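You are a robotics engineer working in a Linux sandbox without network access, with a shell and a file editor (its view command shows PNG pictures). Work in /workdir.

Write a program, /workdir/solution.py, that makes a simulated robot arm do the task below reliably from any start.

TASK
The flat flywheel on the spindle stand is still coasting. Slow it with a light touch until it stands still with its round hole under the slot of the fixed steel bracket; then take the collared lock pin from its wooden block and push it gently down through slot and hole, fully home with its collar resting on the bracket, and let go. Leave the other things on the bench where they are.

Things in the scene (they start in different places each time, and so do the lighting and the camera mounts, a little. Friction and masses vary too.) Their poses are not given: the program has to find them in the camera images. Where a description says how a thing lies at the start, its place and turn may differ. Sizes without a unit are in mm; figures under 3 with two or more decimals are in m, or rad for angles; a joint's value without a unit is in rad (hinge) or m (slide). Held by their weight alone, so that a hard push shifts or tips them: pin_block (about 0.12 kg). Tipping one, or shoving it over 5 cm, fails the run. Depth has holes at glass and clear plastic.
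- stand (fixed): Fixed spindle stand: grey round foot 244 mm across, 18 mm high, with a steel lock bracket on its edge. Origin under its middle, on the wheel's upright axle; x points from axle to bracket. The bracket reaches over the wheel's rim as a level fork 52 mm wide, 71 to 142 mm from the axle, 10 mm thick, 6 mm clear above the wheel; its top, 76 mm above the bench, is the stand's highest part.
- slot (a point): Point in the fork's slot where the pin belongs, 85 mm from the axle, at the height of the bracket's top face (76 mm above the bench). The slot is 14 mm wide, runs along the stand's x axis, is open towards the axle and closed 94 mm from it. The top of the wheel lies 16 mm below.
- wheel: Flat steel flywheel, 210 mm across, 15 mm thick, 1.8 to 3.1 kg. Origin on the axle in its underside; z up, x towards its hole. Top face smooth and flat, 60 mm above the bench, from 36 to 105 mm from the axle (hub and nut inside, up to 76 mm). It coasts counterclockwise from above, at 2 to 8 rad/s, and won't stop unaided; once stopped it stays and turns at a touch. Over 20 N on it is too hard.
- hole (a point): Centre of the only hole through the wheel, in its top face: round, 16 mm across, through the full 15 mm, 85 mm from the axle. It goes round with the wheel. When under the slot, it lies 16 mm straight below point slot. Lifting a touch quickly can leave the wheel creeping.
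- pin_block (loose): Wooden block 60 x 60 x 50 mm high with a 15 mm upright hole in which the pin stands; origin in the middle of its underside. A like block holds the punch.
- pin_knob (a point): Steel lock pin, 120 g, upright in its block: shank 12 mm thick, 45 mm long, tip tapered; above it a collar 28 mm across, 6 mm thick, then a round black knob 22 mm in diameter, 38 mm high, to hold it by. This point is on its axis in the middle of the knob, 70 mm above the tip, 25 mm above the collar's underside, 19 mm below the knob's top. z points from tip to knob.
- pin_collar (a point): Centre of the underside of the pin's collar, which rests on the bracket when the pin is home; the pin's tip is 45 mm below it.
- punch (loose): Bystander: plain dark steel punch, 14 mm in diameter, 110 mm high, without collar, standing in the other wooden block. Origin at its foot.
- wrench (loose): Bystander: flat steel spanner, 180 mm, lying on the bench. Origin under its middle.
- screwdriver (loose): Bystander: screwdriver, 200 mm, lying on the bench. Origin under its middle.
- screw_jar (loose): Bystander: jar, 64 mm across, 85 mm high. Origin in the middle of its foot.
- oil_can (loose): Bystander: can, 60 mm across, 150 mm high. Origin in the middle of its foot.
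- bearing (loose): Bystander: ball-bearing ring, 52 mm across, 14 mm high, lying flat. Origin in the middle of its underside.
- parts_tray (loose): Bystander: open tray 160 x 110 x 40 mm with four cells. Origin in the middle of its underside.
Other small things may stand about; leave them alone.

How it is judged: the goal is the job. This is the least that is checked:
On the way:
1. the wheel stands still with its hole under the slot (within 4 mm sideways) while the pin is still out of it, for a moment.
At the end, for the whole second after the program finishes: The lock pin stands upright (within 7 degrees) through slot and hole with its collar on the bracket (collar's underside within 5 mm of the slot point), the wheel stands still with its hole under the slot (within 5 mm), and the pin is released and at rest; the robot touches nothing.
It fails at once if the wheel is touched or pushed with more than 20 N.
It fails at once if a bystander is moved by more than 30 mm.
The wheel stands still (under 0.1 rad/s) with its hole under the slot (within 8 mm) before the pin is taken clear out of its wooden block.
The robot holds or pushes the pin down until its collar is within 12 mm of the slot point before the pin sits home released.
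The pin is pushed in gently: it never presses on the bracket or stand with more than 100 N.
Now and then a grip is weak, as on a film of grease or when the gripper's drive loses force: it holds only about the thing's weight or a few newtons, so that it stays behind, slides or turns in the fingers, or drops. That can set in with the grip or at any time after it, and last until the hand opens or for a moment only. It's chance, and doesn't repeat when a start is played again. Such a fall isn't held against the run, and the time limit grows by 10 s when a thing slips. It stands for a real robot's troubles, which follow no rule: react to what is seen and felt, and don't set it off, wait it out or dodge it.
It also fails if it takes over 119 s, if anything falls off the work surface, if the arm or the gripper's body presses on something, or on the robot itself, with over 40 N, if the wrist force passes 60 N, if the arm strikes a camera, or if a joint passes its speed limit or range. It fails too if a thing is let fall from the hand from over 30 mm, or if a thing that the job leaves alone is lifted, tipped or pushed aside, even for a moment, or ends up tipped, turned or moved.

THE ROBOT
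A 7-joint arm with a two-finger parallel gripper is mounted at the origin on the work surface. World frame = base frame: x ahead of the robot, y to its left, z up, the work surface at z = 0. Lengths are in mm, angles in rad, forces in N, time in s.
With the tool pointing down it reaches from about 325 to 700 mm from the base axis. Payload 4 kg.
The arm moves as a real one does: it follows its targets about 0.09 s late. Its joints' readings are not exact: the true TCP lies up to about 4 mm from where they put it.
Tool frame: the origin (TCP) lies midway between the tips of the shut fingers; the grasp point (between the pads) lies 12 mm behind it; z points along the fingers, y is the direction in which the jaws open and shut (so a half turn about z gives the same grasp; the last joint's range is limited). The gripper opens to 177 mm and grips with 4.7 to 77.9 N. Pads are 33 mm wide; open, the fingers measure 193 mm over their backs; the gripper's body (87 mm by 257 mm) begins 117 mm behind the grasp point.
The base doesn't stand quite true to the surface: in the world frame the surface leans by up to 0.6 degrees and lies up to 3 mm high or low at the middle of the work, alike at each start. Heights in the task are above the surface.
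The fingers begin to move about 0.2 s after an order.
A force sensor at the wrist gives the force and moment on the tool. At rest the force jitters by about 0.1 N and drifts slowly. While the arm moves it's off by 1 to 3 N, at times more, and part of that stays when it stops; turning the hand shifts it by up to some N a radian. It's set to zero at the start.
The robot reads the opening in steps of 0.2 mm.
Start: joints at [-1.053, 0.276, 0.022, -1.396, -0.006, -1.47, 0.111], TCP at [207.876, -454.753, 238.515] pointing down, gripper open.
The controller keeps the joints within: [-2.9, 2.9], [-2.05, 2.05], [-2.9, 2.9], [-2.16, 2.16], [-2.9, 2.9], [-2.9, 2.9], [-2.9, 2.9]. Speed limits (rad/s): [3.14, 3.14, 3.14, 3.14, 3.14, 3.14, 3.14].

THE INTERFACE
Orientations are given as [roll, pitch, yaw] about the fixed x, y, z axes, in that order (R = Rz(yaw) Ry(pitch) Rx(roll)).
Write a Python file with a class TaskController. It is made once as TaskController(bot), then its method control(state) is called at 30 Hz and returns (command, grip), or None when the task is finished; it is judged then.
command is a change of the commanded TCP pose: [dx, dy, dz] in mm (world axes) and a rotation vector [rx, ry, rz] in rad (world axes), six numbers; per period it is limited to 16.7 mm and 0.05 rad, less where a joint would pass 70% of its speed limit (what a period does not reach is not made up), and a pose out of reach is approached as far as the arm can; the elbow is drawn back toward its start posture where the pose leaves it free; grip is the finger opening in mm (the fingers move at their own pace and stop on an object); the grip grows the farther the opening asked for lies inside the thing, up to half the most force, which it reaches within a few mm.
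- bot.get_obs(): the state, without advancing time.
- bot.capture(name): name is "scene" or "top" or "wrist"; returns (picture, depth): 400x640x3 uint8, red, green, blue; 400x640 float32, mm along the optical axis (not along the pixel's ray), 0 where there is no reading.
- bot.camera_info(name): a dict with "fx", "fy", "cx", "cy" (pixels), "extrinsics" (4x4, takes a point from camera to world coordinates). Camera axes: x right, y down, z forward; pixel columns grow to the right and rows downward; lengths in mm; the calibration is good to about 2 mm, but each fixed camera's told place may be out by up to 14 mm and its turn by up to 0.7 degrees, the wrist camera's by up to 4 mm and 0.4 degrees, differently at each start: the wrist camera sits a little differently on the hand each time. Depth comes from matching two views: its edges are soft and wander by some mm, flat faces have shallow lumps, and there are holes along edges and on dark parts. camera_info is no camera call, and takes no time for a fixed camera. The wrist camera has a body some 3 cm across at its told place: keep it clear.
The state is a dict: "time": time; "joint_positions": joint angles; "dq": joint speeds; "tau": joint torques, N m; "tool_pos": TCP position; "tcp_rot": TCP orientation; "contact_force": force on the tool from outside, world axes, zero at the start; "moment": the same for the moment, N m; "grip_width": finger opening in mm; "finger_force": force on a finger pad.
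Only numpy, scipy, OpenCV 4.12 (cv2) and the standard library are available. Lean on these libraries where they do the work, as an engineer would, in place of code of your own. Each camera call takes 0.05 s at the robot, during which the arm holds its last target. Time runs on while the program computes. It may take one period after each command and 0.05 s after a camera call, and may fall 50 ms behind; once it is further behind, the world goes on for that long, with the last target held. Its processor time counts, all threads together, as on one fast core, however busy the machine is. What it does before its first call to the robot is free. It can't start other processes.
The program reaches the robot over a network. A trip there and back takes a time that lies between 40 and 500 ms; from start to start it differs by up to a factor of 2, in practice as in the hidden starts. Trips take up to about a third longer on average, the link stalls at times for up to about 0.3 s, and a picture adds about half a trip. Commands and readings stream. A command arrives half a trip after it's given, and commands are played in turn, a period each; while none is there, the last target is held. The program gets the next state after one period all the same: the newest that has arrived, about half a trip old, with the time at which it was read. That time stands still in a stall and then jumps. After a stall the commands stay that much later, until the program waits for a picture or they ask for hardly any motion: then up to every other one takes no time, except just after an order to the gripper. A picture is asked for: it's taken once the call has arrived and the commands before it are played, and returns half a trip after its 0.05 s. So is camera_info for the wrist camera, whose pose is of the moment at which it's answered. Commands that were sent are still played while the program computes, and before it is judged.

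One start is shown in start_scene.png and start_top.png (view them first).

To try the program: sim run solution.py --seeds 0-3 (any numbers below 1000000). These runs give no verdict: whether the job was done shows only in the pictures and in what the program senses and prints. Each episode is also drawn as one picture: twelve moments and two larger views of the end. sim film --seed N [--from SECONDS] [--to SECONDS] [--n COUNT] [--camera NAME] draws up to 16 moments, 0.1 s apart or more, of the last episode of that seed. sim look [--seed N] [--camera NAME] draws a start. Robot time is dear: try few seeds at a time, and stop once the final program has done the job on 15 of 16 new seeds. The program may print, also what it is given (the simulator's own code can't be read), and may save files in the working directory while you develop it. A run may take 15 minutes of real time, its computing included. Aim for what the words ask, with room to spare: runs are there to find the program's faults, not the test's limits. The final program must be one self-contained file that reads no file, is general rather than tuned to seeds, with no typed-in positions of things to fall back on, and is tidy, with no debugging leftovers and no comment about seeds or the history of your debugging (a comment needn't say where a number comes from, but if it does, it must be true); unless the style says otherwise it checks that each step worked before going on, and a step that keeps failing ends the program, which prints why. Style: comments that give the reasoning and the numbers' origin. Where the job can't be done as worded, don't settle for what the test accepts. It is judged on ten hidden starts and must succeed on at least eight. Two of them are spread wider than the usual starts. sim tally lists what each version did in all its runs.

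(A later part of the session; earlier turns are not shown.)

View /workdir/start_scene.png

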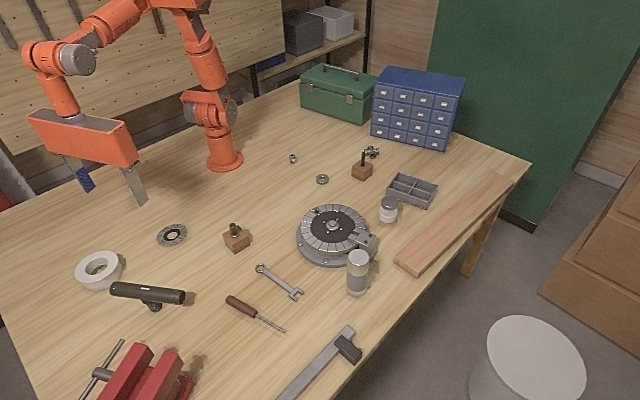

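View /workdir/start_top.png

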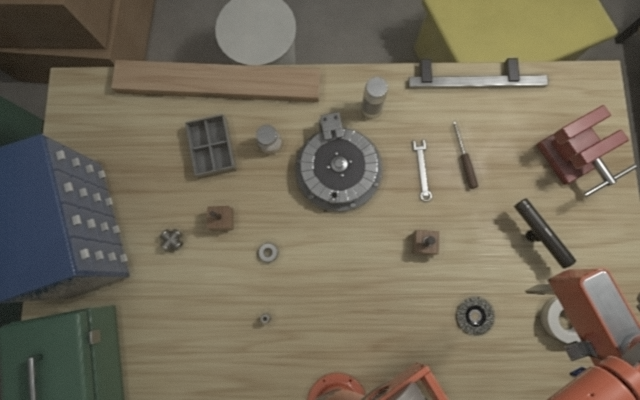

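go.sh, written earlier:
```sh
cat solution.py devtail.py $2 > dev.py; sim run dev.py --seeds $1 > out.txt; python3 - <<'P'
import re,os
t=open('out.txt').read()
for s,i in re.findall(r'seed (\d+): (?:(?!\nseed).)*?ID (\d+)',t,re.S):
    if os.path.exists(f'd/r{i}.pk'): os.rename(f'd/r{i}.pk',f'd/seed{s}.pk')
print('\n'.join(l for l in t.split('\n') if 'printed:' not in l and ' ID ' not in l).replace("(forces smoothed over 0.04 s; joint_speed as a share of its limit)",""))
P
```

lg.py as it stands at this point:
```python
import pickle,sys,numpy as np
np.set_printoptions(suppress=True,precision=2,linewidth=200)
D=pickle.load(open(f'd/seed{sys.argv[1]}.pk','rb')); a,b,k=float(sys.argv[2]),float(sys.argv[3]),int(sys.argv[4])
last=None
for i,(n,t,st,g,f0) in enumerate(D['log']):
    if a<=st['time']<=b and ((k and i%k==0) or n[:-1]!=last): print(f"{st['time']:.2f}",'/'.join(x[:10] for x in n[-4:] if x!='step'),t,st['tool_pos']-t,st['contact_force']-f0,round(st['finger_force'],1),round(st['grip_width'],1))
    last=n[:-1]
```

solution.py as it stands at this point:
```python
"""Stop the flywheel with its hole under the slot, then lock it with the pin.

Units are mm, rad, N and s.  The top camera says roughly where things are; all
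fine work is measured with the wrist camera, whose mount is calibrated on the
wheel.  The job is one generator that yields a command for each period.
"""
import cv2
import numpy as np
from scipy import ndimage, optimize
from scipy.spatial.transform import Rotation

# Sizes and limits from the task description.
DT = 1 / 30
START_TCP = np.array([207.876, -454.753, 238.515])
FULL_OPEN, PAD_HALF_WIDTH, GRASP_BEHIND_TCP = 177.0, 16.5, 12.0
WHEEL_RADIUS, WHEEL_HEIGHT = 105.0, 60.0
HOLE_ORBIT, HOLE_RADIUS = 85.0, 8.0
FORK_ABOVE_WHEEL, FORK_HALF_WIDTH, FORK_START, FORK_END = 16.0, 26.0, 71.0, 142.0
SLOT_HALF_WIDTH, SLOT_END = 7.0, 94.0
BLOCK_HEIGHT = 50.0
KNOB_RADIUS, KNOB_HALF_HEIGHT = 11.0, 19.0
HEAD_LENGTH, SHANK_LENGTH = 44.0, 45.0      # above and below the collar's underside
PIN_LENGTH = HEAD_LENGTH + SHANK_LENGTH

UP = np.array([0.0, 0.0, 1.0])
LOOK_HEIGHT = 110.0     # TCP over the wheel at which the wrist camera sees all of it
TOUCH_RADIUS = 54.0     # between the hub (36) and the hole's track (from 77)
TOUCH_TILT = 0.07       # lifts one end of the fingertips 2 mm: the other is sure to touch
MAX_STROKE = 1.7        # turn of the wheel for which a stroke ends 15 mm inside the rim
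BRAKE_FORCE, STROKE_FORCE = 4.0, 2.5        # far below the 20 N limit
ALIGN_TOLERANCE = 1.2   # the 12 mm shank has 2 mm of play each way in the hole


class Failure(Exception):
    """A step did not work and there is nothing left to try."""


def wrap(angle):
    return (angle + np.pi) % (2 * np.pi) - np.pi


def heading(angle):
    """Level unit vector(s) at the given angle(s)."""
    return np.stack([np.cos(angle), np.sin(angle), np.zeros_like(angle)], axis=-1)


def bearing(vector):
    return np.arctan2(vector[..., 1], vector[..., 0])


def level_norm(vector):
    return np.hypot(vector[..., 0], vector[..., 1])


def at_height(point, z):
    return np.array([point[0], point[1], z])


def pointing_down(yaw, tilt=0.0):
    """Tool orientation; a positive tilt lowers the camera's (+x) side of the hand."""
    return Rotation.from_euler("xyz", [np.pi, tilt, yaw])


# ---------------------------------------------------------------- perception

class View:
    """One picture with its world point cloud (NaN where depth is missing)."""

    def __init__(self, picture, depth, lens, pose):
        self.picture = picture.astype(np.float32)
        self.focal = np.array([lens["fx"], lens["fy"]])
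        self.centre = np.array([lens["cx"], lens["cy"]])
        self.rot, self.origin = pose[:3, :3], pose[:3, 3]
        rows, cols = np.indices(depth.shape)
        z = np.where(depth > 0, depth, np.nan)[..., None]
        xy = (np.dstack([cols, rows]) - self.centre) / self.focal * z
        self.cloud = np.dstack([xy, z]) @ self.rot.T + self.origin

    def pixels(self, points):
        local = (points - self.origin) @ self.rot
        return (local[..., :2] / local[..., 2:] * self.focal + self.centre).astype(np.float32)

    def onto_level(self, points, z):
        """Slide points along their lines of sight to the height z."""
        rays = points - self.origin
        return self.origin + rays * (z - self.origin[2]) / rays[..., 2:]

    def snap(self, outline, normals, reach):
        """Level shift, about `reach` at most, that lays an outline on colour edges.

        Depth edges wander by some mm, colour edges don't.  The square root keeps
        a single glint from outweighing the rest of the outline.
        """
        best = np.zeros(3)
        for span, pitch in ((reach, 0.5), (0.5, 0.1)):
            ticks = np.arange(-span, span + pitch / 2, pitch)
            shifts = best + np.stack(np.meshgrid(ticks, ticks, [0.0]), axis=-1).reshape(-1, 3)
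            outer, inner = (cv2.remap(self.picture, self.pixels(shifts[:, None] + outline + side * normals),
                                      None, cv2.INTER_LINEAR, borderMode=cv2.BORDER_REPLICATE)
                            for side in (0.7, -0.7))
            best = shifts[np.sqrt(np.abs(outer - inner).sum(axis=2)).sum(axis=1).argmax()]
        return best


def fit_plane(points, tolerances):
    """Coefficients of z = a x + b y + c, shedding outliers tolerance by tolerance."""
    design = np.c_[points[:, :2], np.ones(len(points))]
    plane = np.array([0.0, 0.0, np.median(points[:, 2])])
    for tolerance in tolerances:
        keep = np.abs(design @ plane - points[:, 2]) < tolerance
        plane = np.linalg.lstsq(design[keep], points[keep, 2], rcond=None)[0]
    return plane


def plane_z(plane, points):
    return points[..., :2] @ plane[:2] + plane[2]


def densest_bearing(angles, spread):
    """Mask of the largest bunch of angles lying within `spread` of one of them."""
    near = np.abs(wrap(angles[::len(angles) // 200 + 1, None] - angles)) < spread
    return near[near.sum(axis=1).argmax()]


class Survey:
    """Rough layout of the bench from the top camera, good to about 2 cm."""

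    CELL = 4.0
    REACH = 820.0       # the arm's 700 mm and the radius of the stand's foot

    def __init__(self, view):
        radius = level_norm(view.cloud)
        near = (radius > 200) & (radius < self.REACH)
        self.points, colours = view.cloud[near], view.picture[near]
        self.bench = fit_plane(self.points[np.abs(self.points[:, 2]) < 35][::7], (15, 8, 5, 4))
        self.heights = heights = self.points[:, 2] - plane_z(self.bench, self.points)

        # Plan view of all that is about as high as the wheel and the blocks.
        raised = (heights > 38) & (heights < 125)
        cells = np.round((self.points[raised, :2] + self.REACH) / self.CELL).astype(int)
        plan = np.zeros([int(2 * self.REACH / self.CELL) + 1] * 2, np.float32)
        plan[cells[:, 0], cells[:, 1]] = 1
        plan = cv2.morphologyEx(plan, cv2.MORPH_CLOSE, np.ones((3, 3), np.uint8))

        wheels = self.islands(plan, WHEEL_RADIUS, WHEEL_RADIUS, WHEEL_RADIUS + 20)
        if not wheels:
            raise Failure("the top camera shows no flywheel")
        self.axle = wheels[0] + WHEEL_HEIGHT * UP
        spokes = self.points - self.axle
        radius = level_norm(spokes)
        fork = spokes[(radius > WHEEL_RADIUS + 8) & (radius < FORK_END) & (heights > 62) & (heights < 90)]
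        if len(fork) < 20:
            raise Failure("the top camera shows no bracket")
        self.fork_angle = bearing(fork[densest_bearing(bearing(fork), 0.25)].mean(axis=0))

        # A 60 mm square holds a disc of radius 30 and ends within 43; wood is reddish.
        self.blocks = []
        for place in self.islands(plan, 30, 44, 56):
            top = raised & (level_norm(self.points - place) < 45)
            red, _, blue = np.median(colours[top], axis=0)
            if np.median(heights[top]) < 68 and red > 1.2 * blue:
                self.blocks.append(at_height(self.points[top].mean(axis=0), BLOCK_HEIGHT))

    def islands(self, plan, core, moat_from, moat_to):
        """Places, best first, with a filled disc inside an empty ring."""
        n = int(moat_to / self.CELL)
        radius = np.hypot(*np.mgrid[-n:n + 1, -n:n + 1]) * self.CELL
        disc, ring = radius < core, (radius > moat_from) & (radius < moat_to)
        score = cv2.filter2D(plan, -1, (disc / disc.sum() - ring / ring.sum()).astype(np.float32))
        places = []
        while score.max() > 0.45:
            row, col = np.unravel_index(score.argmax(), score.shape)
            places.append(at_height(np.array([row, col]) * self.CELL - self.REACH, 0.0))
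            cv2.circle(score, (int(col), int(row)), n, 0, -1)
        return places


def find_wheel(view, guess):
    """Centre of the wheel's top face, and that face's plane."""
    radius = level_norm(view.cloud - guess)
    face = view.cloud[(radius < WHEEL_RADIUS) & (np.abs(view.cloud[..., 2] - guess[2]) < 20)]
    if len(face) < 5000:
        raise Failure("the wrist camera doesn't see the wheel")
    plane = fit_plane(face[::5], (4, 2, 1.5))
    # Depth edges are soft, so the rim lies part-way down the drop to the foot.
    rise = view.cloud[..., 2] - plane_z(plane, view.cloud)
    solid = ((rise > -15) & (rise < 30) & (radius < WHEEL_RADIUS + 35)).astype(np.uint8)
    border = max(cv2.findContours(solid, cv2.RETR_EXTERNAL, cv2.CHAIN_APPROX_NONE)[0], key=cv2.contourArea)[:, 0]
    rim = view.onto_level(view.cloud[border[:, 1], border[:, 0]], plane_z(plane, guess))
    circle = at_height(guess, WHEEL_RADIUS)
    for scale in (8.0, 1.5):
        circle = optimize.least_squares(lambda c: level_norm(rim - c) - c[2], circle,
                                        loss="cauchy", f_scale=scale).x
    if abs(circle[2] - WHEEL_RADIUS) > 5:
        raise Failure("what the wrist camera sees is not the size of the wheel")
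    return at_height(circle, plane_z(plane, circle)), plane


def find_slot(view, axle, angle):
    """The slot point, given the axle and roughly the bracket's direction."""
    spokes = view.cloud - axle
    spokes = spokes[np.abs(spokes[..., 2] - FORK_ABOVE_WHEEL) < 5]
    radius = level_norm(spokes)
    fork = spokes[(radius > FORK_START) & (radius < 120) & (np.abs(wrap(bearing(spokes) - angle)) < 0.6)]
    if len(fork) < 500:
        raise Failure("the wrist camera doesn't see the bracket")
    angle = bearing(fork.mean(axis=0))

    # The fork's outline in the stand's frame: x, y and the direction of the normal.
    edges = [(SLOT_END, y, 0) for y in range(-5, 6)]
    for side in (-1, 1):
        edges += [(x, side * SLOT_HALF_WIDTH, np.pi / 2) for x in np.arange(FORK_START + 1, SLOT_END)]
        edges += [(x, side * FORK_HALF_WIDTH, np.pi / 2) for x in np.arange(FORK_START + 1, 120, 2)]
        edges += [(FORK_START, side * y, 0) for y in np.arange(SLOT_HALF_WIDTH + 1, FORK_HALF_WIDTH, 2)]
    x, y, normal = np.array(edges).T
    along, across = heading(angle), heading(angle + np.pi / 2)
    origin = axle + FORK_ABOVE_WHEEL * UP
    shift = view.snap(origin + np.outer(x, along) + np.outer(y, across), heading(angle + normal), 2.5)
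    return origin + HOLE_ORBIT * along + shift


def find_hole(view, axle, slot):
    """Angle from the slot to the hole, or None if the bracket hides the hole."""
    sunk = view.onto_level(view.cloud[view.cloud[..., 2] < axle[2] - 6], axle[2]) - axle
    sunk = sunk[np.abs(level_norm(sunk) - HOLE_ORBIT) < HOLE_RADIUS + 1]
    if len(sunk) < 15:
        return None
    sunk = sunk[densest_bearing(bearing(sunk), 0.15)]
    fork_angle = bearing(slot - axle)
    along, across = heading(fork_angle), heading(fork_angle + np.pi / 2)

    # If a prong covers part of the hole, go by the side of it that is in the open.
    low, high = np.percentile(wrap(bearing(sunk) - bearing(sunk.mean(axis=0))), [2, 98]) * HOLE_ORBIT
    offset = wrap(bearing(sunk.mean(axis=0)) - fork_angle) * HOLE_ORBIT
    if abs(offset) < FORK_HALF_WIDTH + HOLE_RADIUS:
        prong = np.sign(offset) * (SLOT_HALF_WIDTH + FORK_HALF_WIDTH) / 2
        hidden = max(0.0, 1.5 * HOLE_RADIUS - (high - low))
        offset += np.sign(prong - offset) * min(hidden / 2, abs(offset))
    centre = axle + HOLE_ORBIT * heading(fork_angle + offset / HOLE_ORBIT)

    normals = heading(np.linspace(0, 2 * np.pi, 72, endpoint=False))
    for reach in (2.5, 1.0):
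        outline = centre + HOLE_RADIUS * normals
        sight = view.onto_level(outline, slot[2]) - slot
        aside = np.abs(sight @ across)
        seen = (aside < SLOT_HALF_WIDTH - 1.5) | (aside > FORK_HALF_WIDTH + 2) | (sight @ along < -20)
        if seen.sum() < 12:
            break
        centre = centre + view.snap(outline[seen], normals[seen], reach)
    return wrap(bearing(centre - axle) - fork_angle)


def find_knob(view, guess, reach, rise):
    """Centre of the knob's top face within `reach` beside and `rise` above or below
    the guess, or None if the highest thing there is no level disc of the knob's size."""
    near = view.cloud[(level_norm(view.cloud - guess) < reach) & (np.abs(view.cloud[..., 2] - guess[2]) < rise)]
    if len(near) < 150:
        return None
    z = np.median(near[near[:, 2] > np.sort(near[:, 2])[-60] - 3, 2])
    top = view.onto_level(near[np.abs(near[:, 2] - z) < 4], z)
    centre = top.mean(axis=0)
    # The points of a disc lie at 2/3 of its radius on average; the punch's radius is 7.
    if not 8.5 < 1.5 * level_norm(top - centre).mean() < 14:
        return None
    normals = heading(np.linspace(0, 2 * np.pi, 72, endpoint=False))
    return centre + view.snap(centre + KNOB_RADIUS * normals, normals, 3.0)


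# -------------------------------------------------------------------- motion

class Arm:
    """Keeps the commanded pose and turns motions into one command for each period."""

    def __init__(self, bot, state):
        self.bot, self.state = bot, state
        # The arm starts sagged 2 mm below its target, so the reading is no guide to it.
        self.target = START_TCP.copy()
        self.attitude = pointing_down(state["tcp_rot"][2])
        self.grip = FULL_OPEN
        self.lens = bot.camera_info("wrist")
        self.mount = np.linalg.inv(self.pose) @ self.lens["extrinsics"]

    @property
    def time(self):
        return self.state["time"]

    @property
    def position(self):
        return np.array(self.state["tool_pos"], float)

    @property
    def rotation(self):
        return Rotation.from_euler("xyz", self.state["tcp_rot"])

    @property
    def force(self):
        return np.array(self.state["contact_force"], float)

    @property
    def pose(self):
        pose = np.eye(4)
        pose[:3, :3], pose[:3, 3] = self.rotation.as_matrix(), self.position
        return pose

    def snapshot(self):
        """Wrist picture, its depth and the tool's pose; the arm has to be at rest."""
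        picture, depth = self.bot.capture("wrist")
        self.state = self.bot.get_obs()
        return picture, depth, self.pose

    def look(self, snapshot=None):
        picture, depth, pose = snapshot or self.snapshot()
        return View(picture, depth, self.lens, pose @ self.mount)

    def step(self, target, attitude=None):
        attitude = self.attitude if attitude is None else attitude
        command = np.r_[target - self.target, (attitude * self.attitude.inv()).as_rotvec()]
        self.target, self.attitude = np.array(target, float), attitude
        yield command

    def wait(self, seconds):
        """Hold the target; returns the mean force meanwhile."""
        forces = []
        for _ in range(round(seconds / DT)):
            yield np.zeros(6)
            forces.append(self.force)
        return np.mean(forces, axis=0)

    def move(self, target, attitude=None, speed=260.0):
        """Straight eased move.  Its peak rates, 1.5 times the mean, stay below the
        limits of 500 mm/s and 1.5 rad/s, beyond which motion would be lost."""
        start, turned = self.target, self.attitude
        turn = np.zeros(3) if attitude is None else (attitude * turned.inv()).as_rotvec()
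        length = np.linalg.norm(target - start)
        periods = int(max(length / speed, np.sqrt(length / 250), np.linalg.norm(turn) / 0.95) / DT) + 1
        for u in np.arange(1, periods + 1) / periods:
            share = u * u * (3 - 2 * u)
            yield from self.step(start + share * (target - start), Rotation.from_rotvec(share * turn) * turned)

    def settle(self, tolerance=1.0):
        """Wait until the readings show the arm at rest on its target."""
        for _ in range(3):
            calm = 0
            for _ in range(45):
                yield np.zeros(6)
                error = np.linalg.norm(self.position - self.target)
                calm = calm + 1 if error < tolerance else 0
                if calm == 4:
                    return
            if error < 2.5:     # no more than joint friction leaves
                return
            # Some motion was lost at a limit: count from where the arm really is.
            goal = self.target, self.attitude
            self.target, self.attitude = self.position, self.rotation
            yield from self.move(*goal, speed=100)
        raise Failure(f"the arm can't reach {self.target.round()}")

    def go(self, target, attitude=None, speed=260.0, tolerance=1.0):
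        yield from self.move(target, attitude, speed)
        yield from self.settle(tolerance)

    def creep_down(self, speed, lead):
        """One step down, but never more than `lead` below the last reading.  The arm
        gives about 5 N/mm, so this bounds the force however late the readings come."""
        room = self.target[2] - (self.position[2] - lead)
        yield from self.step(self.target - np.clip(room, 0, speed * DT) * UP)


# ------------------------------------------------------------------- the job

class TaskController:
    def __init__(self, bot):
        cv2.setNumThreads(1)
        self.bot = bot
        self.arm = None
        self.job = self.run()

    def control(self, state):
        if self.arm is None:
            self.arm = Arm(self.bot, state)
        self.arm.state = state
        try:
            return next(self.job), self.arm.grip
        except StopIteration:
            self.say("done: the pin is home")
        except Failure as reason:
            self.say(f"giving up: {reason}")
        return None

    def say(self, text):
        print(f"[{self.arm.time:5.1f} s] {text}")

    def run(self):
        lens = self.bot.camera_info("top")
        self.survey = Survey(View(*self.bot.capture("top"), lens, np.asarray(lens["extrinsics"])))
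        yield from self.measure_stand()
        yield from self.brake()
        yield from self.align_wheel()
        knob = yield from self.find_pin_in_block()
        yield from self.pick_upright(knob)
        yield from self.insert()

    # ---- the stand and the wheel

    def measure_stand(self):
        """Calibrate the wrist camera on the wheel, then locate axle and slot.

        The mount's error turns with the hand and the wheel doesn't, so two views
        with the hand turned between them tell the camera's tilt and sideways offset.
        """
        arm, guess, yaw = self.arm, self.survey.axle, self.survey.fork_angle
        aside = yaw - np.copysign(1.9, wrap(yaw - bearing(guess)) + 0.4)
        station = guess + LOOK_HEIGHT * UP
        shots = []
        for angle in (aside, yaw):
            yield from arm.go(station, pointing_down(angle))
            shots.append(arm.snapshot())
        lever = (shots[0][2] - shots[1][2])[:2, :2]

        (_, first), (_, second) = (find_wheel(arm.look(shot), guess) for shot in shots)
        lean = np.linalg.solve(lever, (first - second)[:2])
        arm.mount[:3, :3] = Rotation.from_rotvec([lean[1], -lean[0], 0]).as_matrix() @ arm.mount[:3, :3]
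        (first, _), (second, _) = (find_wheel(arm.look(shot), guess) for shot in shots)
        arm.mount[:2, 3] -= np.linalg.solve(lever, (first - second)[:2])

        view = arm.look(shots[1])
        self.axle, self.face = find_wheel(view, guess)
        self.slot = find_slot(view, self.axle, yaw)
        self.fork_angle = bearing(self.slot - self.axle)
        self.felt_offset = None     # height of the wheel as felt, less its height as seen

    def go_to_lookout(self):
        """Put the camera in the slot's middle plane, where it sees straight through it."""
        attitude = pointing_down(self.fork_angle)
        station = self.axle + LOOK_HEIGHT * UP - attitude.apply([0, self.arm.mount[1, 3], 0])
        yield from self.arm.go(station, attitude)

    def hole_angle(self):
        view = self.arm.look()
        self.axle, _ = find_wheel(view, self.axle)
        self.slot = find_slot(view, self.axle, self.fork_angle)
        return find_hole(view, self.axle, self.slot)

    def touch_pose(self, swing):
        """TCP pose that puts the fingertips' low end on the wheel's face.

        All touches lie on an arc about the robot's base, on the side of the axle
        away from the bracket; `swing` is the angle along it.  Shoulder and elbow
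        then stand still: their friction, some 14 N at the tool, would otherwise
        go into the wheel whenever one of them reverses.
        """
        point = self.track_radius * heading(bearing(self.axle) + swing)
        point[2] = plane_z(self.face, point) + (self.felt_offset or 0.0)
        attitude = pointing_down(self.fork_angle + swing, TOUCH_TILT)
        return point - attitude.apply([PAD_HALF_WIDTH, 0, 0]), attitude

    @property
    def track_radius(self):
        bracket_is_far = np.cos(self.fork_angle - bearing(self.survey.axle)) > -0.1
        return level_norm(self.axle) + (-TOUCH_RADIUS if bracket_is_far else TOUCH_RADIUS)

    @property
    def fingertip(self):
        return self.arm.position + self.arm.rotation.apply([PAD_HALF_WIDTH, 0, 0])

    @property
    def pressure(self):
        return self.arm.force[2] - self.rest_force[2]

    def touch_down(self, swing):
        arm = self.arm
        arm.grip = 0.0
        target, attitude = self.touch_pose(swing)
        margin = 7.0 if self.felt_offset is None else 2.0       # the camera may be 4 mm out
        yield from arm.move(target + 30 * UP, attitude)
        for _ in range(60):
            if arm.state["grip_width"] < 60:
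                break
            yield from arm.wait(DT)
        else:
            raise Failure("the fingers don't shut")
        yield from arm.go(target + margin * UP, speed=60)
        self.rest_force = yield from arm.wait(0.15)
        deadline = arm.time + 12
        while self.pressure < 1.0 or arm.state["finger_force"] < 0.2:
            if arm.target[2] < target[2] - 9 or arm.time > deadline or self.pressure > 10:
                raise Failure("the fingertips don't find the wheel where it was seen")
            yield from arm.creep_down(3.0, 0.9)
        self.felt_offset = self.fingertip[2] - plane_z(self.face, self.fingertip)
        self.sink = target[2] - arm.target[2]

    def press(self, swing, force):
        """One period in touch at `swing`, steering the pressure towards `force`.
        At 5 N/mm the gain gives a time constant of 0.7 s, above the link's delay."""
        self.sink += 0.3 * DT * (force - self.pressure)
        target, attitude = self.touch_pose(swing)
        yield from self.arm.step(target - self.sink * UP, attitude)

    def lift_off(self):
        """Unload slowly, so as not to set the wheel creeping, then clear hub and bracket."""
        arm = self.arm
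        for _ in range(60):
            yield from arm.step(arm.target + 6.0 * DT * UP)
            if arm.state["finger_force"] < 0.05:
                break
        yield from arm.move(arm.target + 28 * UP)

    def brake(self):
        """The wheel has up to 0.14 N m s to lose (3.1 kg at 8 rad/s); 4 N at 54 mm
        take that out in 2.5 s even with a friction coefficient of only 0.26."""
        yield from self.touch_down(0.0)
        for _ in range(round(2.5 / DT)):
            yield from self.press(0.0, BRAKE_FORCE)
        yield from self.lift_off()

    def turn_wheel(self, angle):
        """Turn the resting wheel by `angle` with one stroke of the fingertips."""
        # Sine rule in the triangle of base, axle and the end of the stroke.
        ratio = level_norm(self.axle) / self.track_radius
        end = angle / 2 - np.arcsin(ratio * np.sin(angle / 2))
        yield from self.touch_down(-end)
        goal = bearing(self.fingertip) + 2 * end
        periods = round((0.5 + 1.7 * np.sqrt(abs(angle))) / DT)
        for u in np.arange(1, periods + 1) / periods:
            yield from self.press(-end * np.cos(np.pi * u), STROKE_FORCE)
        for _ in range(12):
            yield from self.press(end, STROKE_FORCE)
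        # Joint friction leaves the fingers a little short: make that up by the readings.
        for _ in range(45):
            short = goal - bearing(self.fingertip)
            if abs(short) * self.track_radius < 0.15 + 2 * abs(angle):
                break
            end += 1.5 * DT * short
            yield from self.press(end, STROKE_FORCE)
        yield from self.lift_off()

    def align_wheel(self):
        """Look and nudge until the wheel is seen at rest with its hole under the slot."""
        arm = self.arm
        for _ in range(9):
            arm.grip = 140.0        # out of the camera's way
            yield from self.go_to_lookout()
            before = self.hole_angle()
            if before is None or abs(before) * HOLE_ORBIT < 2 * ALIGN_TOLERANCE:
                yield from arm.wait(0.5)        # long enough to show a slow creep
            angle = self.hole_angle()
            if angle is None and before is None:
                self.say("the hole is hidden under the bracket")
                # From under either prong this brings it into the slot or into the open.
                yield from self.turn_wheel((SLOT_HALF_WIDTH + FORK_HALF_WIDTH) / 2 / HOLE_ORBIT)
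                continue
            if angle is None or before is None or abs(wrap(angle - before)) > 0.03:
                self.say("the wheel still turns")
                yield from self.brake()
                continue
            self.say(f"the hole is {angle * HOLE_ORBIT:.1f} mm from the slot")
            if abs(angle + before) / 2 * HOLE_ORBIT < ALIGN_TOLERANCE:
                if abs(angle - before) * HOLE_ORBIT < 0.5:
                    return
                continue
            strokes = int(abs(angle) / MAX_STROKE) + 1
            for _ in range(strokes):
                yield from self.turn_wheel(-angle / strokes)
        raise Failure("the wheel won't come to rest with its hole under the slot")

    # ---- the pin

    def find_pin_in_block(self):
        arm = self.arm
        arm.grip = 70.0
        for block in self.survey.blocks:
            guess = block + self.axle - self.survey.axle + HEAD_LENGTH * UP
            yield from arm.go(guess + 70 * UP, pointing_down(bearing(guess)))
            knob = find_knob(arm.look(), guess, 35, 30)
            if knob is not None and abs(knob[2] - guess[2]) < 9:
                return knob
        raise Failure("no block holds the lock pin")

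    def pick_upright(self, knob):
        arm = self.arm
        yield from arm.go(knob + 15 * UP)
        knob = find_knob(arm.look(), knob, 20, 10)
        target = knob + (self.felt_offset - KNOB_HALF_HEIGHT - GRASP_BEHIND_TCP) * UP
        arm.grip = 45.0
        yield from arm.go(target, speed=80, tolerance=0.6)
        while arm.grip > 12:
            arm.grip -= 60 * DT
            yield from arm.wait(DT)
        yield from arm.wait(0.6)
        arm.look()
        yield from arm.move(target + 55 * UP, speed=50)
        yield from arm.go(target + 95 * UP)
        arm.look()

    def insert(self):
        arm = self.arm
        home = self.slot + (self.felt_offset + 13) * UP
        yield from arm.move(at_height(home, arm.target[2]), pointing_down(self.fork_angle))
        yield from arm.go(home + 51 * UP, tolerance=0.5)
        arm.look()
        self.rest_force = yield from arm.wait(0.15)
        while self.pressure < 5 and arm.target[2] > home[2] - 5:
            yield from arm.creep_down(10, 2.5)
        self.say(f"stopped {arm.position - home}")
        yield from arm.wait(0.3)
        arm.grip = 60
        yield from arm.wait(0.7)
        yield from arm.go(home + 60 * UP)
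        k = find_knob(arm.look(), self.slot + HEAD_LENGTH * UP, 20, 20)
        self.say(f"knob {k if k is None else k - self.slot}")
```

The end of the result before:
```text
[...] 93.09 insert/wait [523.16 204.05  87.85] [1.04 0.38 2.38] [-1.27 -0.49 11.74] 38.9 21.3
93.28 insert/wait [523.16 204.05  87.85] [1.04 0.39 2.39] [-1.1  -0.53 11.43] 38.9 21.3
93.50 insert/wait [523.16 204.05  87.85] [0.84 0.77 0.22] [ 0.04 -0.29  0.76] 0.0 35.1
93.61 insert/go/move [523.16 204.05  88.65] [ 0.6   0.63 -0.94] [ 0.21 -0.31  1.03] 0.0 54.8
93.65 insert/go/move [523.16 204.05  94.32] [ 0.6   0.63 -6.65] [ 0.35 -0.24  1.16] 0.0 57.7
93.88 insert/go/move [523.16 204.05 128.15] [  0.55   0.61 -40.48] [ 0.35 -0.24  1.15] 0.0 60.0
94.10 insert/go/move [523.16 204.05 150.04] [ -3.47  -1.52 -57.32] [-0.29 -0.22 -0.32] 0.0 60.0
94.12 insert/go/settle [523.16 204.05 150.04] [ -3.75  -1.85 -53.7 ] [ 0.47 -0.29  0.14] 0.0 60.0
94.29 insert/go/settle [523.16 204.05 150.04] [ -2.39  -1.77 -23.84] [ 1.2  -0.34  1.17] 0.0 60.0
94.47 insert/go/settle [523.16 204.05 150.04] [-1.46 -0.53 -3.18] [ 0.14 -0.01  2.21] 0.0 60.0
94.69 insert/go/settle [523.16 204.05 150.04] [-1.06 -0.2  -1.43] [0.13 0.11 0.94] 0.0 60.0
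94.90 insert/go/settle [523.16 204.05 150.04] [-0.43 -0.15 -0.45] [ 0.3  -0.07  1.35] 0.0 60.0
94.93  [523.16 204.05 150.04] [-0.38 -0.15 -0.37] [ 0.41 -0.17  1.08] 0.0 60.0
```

```bash
cd /workdir; cat > ed.py <<'E'
import re
s=open('solution.py').read()
a=s.index("        self.felt_offset = None "); b=s.index("    # ---- the pin")
s=s[:a]+'''        self.felt_offset = None     # height of the wheel as felt, less its height as seen
        # With the hand on the axle, this yaw puts the camera straight over the slot.
        self.slot_view_yaw = self.fork_angle + bearing(arm.mount[:3, 3])

    def wheel_attitude(self, yaw):
        """Pointing down along the axle, which leans a little with the bench."""
        return Rotation.from_rotvec([self.face[1], -self.face[0], 0]) * pointing_down(yaw)

    def hole_angle(self):
        view = self.arm.look()
        axle, _ = find_wheel(view, self.axle)
        return find_hole(view, axle, find_slot(view, axle, self.fork_angle))

    @property
    def pressure(self):
        return self.arm.force[2] - self.rest_force[2]

    def touch_wheel(self, yaw, force):
        """Set the open fingertips down on both sides of the hub.

        A turn of the wrist then turns the wheel without slip, while shoulder and
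        elbow, whose friction is worth some 14 N at the tool, stand still.
        """
        arm = self.arm
        arm.grip = STRADDLE
        # Until it has been felt, the wheel's height has the camera's 4 mm of doubt.
        margin, lead = (6.0, 1.0) if self.felt_offset is None else (1.5, 0.6)
        surface = self.axle + (self.felt_offset or 0.0) * UP
        yield from arm.move(surface + HOVER_HEIGHT * UP, self.wheel_attitude(yaw))
        yield from arm.set_fingers(STRADDLE)
        yield from arm.go(surface + margin * UP, speed=45)
        self.rest_force = yield from arm.wait(0.15)
        deadline = arm.time + 12
        while self.pressure < 1.0 or (self.pressure < 2.5 and arm.state["finger_force"] < 0.1):
            if arm.target[2] < surface[2] - 8 or arm.time > deadline:
                raise Failure("the fingertips don't find the wheel where it was seen")
            yield from arm.creep_down(3.0, lead)
        touch_height = arm.position[2] + self.pressure / PAD_STIFFNESS
        self.felt_offset = touch_height - self.axle[2]
        yield from arm.step(at_height(self.axle, touch_height - force / PAD_STIFFNESS))

    def press(self, force, seconds, turn=0.0):
        """Keep the touch near `force` while turning the hand about the axle.
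        The gain gives a time constant of 1.4 s, well above the link's delay."""
        arm, start = self.arm, self.arm.attitude
        for share in ease(seconds):
            if self.pressure > 12:
                yield from self.lift_off()
                raise Setback("the touch on the wheel grew too hard")
            rise = 0.12 * DT * (self.pressure - force)
            yield from arm.step(arm.target + rise * UP, start * Rotation.from_rotvec([0, 0, -share * turn]))

    def lift_off(self):
        """Unload slowly, so as not to set the wheel creeping, then clear hub and bracket."""
        arm = self.arm
        for _ in range(60):
            yield from arm.step(arm.target + 4.0 * DT * UP)
            if arm.position[2] > self.axle[2] + self.felt_offset + 0.3:
                break
        yield from arm.move(self.axle + (self.felt_offset + HOVER_HEIGHT) * UP)

    def brake(self):
        """The wheel has up to 0.14 N m s to lose (3.1 kg at 8 rad/s); 3.5 N at 48 mm
        take that out in 2.5 s even with a friction coefficient of only 0.35."""
        yield from self.touch_wheel(self.slot_view_yaw, BRAKE_FORCE)
        yield from self.press(BRAKE_FORCE, 2.5)
        yield from self.lift_off()

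    def turn_wheel(self, angle):
        """Bring the hole from `angle` to the slot, checking by eye before letting go."""
        # From under either prong this turn brings the hole into the slot or the open.
        uncover = (SLOT_HALF_WIDTH + FORK_HALF_WIDTH) / 2 / HOLE_ORBIT
        angle = uncover if angle is None else angle
        # Wind the wrist up beforehand, so that the turn ends with the camera over the slot.
        ahead = bearing(self.axle)
        end = wrap(self.slot_view_yaw - ahead)
        start = wrap(end + angle)
        angle = start - end
        yield from self.touch_wheel(ahead + np.clip(start, -WRIST_RANGE, WRIST_RANGE), TURN_FORCE)
        for _ in range(4):
            # At most 1.5 rad/s^2, for which the heaviest wheel needs 0.5 N of friction.
            yield from self.press(TURN_FORCE, max(0.3 + 2 * np.sqrt(abs(angle)), abs(angle) / 0.9), -angle)
            yield from self.press(TURN_FORCE, 0.4)
            angle = self.hole_angle()
            if angle is None:
                angle = uncover
            elif not ALIGN_TOLERANCE / 2 < abs(angle) * HOLE_ORBIT < 45:
                break
        yield from self.lift_off()

    def watch_hole(self, height, pause):
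        """The hole's angle (None if hidden) and how far it moved between two pictures."""
        arm = self.arm
        arm.grip = FULL_OPEN if height == LOOK_HEIGHT else STRADDLE     # out of the camera's way
        yield from arm.go(self.axle + height * UP, self.wheel_attitude(self.slot_view_yaw))
        before = self.hole_angle()
        yield from arm.wait(pause)
        angle = self.hole_angle()
        if angle is None or before is None:
            return angle, 0.0 if angle is before else np.inf
        return angle, abs(wrap(angle - before)) * HOLE_ORBIT

    def align_wheel(self, spinning):
        """Brake and turn until the wheel is seen at rest with its hole under the slot."""
        for _ in range(7):
            try:
                if spinning:
                    yield from self.brake()
                    angle = None
                else:
                    angle, moved = yield from self.watch_hole(HOVER_HEIGHT + 5, 0.4)
                if angle is None:
                    angle, moved = yield from self.watch_hole(LOOK_HEIGHT, DT)
                spinning = moved > 3.0
                if spinning:
                    self.say("the wheel still turns")
                    continue
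                self.say("the bracket hides the hole" if angle is None else
                         f"the hole is {angle * HOLE_ORBIT:.1f} mm from the slot and moved {moved:.1f} mm")
                if angle is None or abs(angle) * HOLE_ORBIT > ALIGN_TOLERANCE:
                    yield from self.turn_wheel(angle)
                elif moved < 0.4:
                    return
            except Setback as reason:
                self.say(reason)
        raise Failure("the wheel won't come to rest with its hole under the slot")

'''+s[b:]
a=s.index("TOUCH_RADIUS ="); b=s.index("ALIGN_TOL")
s=s[:a]+'''HOVER_HEIGHT = 26.0     # TCP over the wheel that clears hub and bracket by 10 mm
STRADDLE = 92.0         # opening that puts the fingers between hub (36) and bracket (71)
BRAKE_FORCE, TURN_FORCE = 3.5, 3.0      # far below the wheel's limit of 20 N
PAD_STIFFNESS = 6.0     # N/mm of both fingertips on the wheel, measured
WRIST_RANGE = 2.55      # hand's yaw from straight ahead; the last joint ends at 2.9
'''+s[b:]
s=s.replace('''def wrap(angle):''','''class Setback(Exception):
    """A step did not work but can be tried again."""


def ease(seconds):
    """Share of a motion done after each period; the peak rate is 1.5 times the mean."""
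    periods = int(seconds / DT) + 1
    u = np.arange(1, periods + 1) / periods
    return u * u * (3 - 2 * u)


def wrap(angle):''')
s=s.replace('''        periods = int(max(length / speed, np.sqrt(length / 250), np.linalg.norm(turn) / 0.95) / DT) + 1
        for u in np.arange(1, periods + 1) / periods:
            share = u * u * (3 - 2 * u)
''','''        # Go the long way round if the short one leads through the last joint's stop.
        twist = wrap(bearing(turned.apply([0, 1, 0])) + np.pi / 2 - bearing(start))
        if abs(twist + turn[2] - wrap(bearing(target) - bearing(start))) > np.pi:
            turn *= 1 - 2 * np.pi / np.linalg.norm(turn)
        for share in ease(max(length / speed, np.sqrt(length / 250), np.linalg.norm(turn) / 0.95)):
''')
s=s.replace('''    def creep_down(''','''    def set_fingers(self, opening):
        self.grip = opening
        for _ in range(90):
            if abs(self.state["grip_width"] - opening) < 3:
                return
            yield np.zeros(6)
        raise Failure(f"the fingers don't go to {opening:.0f} mm")

    def creep_down(''')
s=s.replace('''        yield from self.brake()
        yield from self.align_wheel()''','''        yield from self.align_wheel(spinning=True)''')
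s=s.replace('''        sight = view.onto_level(outline, slot[2]) - slot
        aside = np.abs(sight @ across)
        seen = (aside < SLOT_HALF_WIDTH - 1.5) | (aside > FORK_HALF_WIDTH + 2) | (sight @ along < -20)
''','''        sight = np.array([view.onto_level(outline, slot[2] - down) for down in (0, FORK_THICKNESS)]) - slot
        aside = np.abs(sight @ across)
        seen = ((aside < SLOT_HALF_WIDTH - 1.5) | (aside > FORK_HALF_WIDTH + 2) | (sight @ along < -20)).all(axis=0)
''')
s=s.replace("SLOT_HALF_WIDTH, SLOT_END = 7.0, 94.0","FORK_THICKNESS, SLOT_HALF_WIDTH, SLOT_END = 10.0, 7.0, 94.0")
open('solution.py','w').write(s)
E
python3 ed.py; bash go.sh 0-2
cat > pv.py <<'E'
import pickle,sys,numpy as np,cv2
D=pickle.load(open(f'd/seed{sys.argv[1]}.pk','rb')); L=[]
for i in eval('list(range(len(D["pics"])))['+sys.argv[2]+']'):
    p=D['pics'][i]; im=p['pic'][...,::-1].copy(); cv2.putText(im,f"{i} {p['st']['time']:.1f} {p['stack'][2]}",(5,390),0,.6,(255,255,255),2); L.append(im)
    if len(sys.argv)>3:
        h=cv2.applyColorMap(np.clip((p['depth']-170)*1.3,0,255).astype('u1'),cv2.COLORMAP_TURBO);h[p['depth']==0]=0;L.append(h)
n=3 if len(sys.argv)==3 else 2
while len(L)%n:L.append(L[0]*0)
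cv2.imwrite('a.png',np.vstack([np.hstack(L[i:i+n]) for i in range(0,len(L),n)]))
E
python3 pv.py 0 -4: d; python3 lg.py 0 10 34 6 | grep -E "press|lift_off " | cut -c1-130
```

View /workdir/a.png

```text
seed 0: ran (25.4 s, 0.22 s of it while the program computed)
  peaks : {'wrist_N': 10.69, 'joint_speed': 0.43}
    [ 17.9 s] the hole is -119.6 mm from the slot and moved 0.3 mm
    [ 24.0 s] giving up: what the wrist camera sees is not the size of the wheel
seed 1: ran (25.56 s, 0.28 s of it while the program computed)
  peaks : {'wrist_N': 14.9, 'joint_speed': 0.46}
    [ 17.9 s] the hole is 58.3 mm from the slot and moved 0.0 mm
    [ 24.1 s] giving up: what the wrist camera sees is not the size of the wheel
seed 2: ran (33.53 s, 0.27 s of it while the program computed)
  peaks : {'wrist_N': 11.6, 'joint_speed': 0.44}
    [ 18.1 s] the hole is -231.5 mm from the slot and moved 0.3 mm
    [ 30.3 s] the touch on the wheel grew too hard
    [ 32.0 s] giving up: what the wrist camera sees is not the size of the wheel
seed 0 drawn, picture: /workdir/pics/film_15_0.png
seed 1 drawn, picture: /workdir/pics/film_15_1.png
seed 2 drawn, picture: /workdir/pics/film_15_2.png
3 run

12.53 align_whee/brake/press [529.18  65.17  61.07] [ 0.01 -0.49  0.22] [-0.05  0.09  2.82] 1.5 92.0
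12.64 align_whee/brake/press [529.18  65.17  61.07] [ 0.28 -0.39  0.18] [ 0.03 -0.34  4.68] 2.4 92.0
12.86 align_whee/brake/press [529.18  65.17  61.15] [ 0.28 -0.4   0.06] [-0.93 -0.17  6.99] 3.6 92.0
13.06 align_whee/brake/press [529.18  65.17  61.25] [ 0.29 -0.4  -0.05] [-1.62 -0.26  8.04] 4.1 92.0
13.26 align_whee/brake/press [529.18  65.17  61.37] [ 0.31 -0.41 -0.19] [-2.25 -0.33  9.01] 4.5 92.0
13.47 align_whee/brake/press [529.18  65.17  61.51] [ 0.32 -0.41 -0.34] [-2.47 -0.19  9.42] 4.8 92.0
13.67 align_whee/brake/press [529.18  65.17  61.66] [ 0.32 -0.4  -0.49] [-2.32 -0.21  9.72] 4.9 92.0
13.87 align_whee/brake/press [529.18  65.17  61.81] [ 0.32 -0.4  -0.65] [-2.32 -0.23 10.01] 5.0 92.0
14.05 align_whee/brake/press [529.18  65.17  61.97] [ 0.32 -0.41 -0.81] [-2.28 -0.1  10.11] 5.1 92.0
14.26 align_whee/brake/press [529.18  65.17  62.13] [ 0.32 -0.4  -0.97] [-2.05 -0.15 10.24] 5.1 92.0
14.46 align_whee/brake/press [529.18  65.17  62.3 ] [ 0.32 -0.41 -1.14] [-1.81 -0.15 10.37] 5.2 92.0
14.67 align_whee/brake/press [529.18  65.17  62.46] [ 0.31 -0.4  -1.31] [-1.66 -0.14 10.52] 5.2 92.0
14.84 align_whee/brake/press [529.18  65.17  62.63] [ 0.32 -0.41 -1.47] [-1.51 -0.12 10.47] 5.3 92.0
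15.06 align_whee/brake/lift_off [529.18  65.17  62.9 ] [ 0.31 -0.41 -1.75] [-1.25  0.16 10.47] 5.3 92.0
15.24 align_whee/brake/lift_off [529.18  65.17  63.7 ] [ 0.31 -0.4  -2.55] [-0.95  0.07 10.53] 5.3 92.0
15.46 align_whee/brake/lift_off [529.18  65.17  64.5 ] [ 0.29 -0.41 -3.31] [0.38 0.05 8.15] 4.1 92.0
15.66 align_whee/brake/lift_off [529.18  65.17  65.3 ] [ 0.29 -0.4  -4.07] [ 0.46 -0.23  5.6 ] 2.9 92.0
15.87 align_whee/brake/lift_off [529.18  65.17  66.1 ] [-0.16 -0.27 -4.75] [0.8 0.5 0.1] 0.2 92.0
20.42 align_whee/turn_wheel/press [529.18  65.17  61.03] [-0.48 -0.17  0.35] [ 0.15 -0.13  0.18] 0.0 92.0
20.44 align_whee/turn_wheel/press [529.18  65.17  61.02] [-0.53 -0.18  0.37] [ 0.12 -0.07  0.  ] 0.0 92.0
20.65 align_whee/turn_wheel/press [529.18  65.17  60.95] [ 0.02 -0.09  0.61] [ 0.44 -0.22  0.15] 0.0 92.0
20.85 align_whee/turn_wheel/press [529.18  65.17  60.94] [ 0.06 -0.07  0.34] [ 0.09 -0.13  3.44] 1.7 92.0
21.06 align_whee/turn_wheel/press [529.18  65.17  60.96] [ 0.14 -0.08  0.31] [-0.12 -0.17  4.11] 2.1 92.0
21.25 align_whee/turn_wheel/press [529.18  65.17  60.99] [ 0.26 -0.08  0.28] [0.45 0.36 4.22] 2.0 92.0
21.45 align_whee/turn_wheel/press [529.18  65.17  61.01] [ 0.42 -0.08  0.25] [-0.14  0.77  3.67] 1.9 92.0
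21.65 align_whee/turn_wheel/press [529.18  65.17  61.03] [ 0.6  -0.04  0.24] [-0.24  1.6   3.61] 1.9 92.0
21.86 align_whee/turn_wheel/press [529.18  65.17  61.04] [0.78 0.01 0.22] [-0.13  1.1   3.91] 1.8 92.0
22.06 align_whee/turn_wheel/press [529.18  65.17  61.06] [0.96 0.1  0.2 ] [-0.75  1.72  3.64] 1.8 92.0
22.15 align_whee/turn_wheel/press [529.18  65.17  61.07] [1.03 0.15 0.19] [-0.82  2.06  3.05] 1.7 92.0
22.45 align_whee/turn_wheel/press [529.18  65.17  61.07] [ 1.24 -0.4   0.19] [-1.01  1.76  3.37] 1.7 92.0
22.66 align_whee/turn_wheel/press [529.18  65.17  61.09] [1.19 0.39 0.15] [-1.72  2.25  3.69] 1.8 92.0
22.85 align_whee/turn_wheel/press [529.18  65.17  61.1 ] [1.28 0.49 0.13] [-1.58  2.75  3.44] 1.8 92.0
23.05 align_whee/turn_wheel/press [529.18  65.17  61.12] [1.33 0.6  0.11] [-2.63  2.29  3.96] 1.8 92.0
23.26 align_whee/turn_wheel/press [529.18  65.17  61.13] [1.36 0.69 0.1 ] [-2.69  2.92  3.65] 1.8 92.0
23.44 align_whee/turn_wheel/press [529.18  65.17  61.14] [1.37 0.72 0.09] [-2.67  3.2   3.53] 1.8 92.0
```

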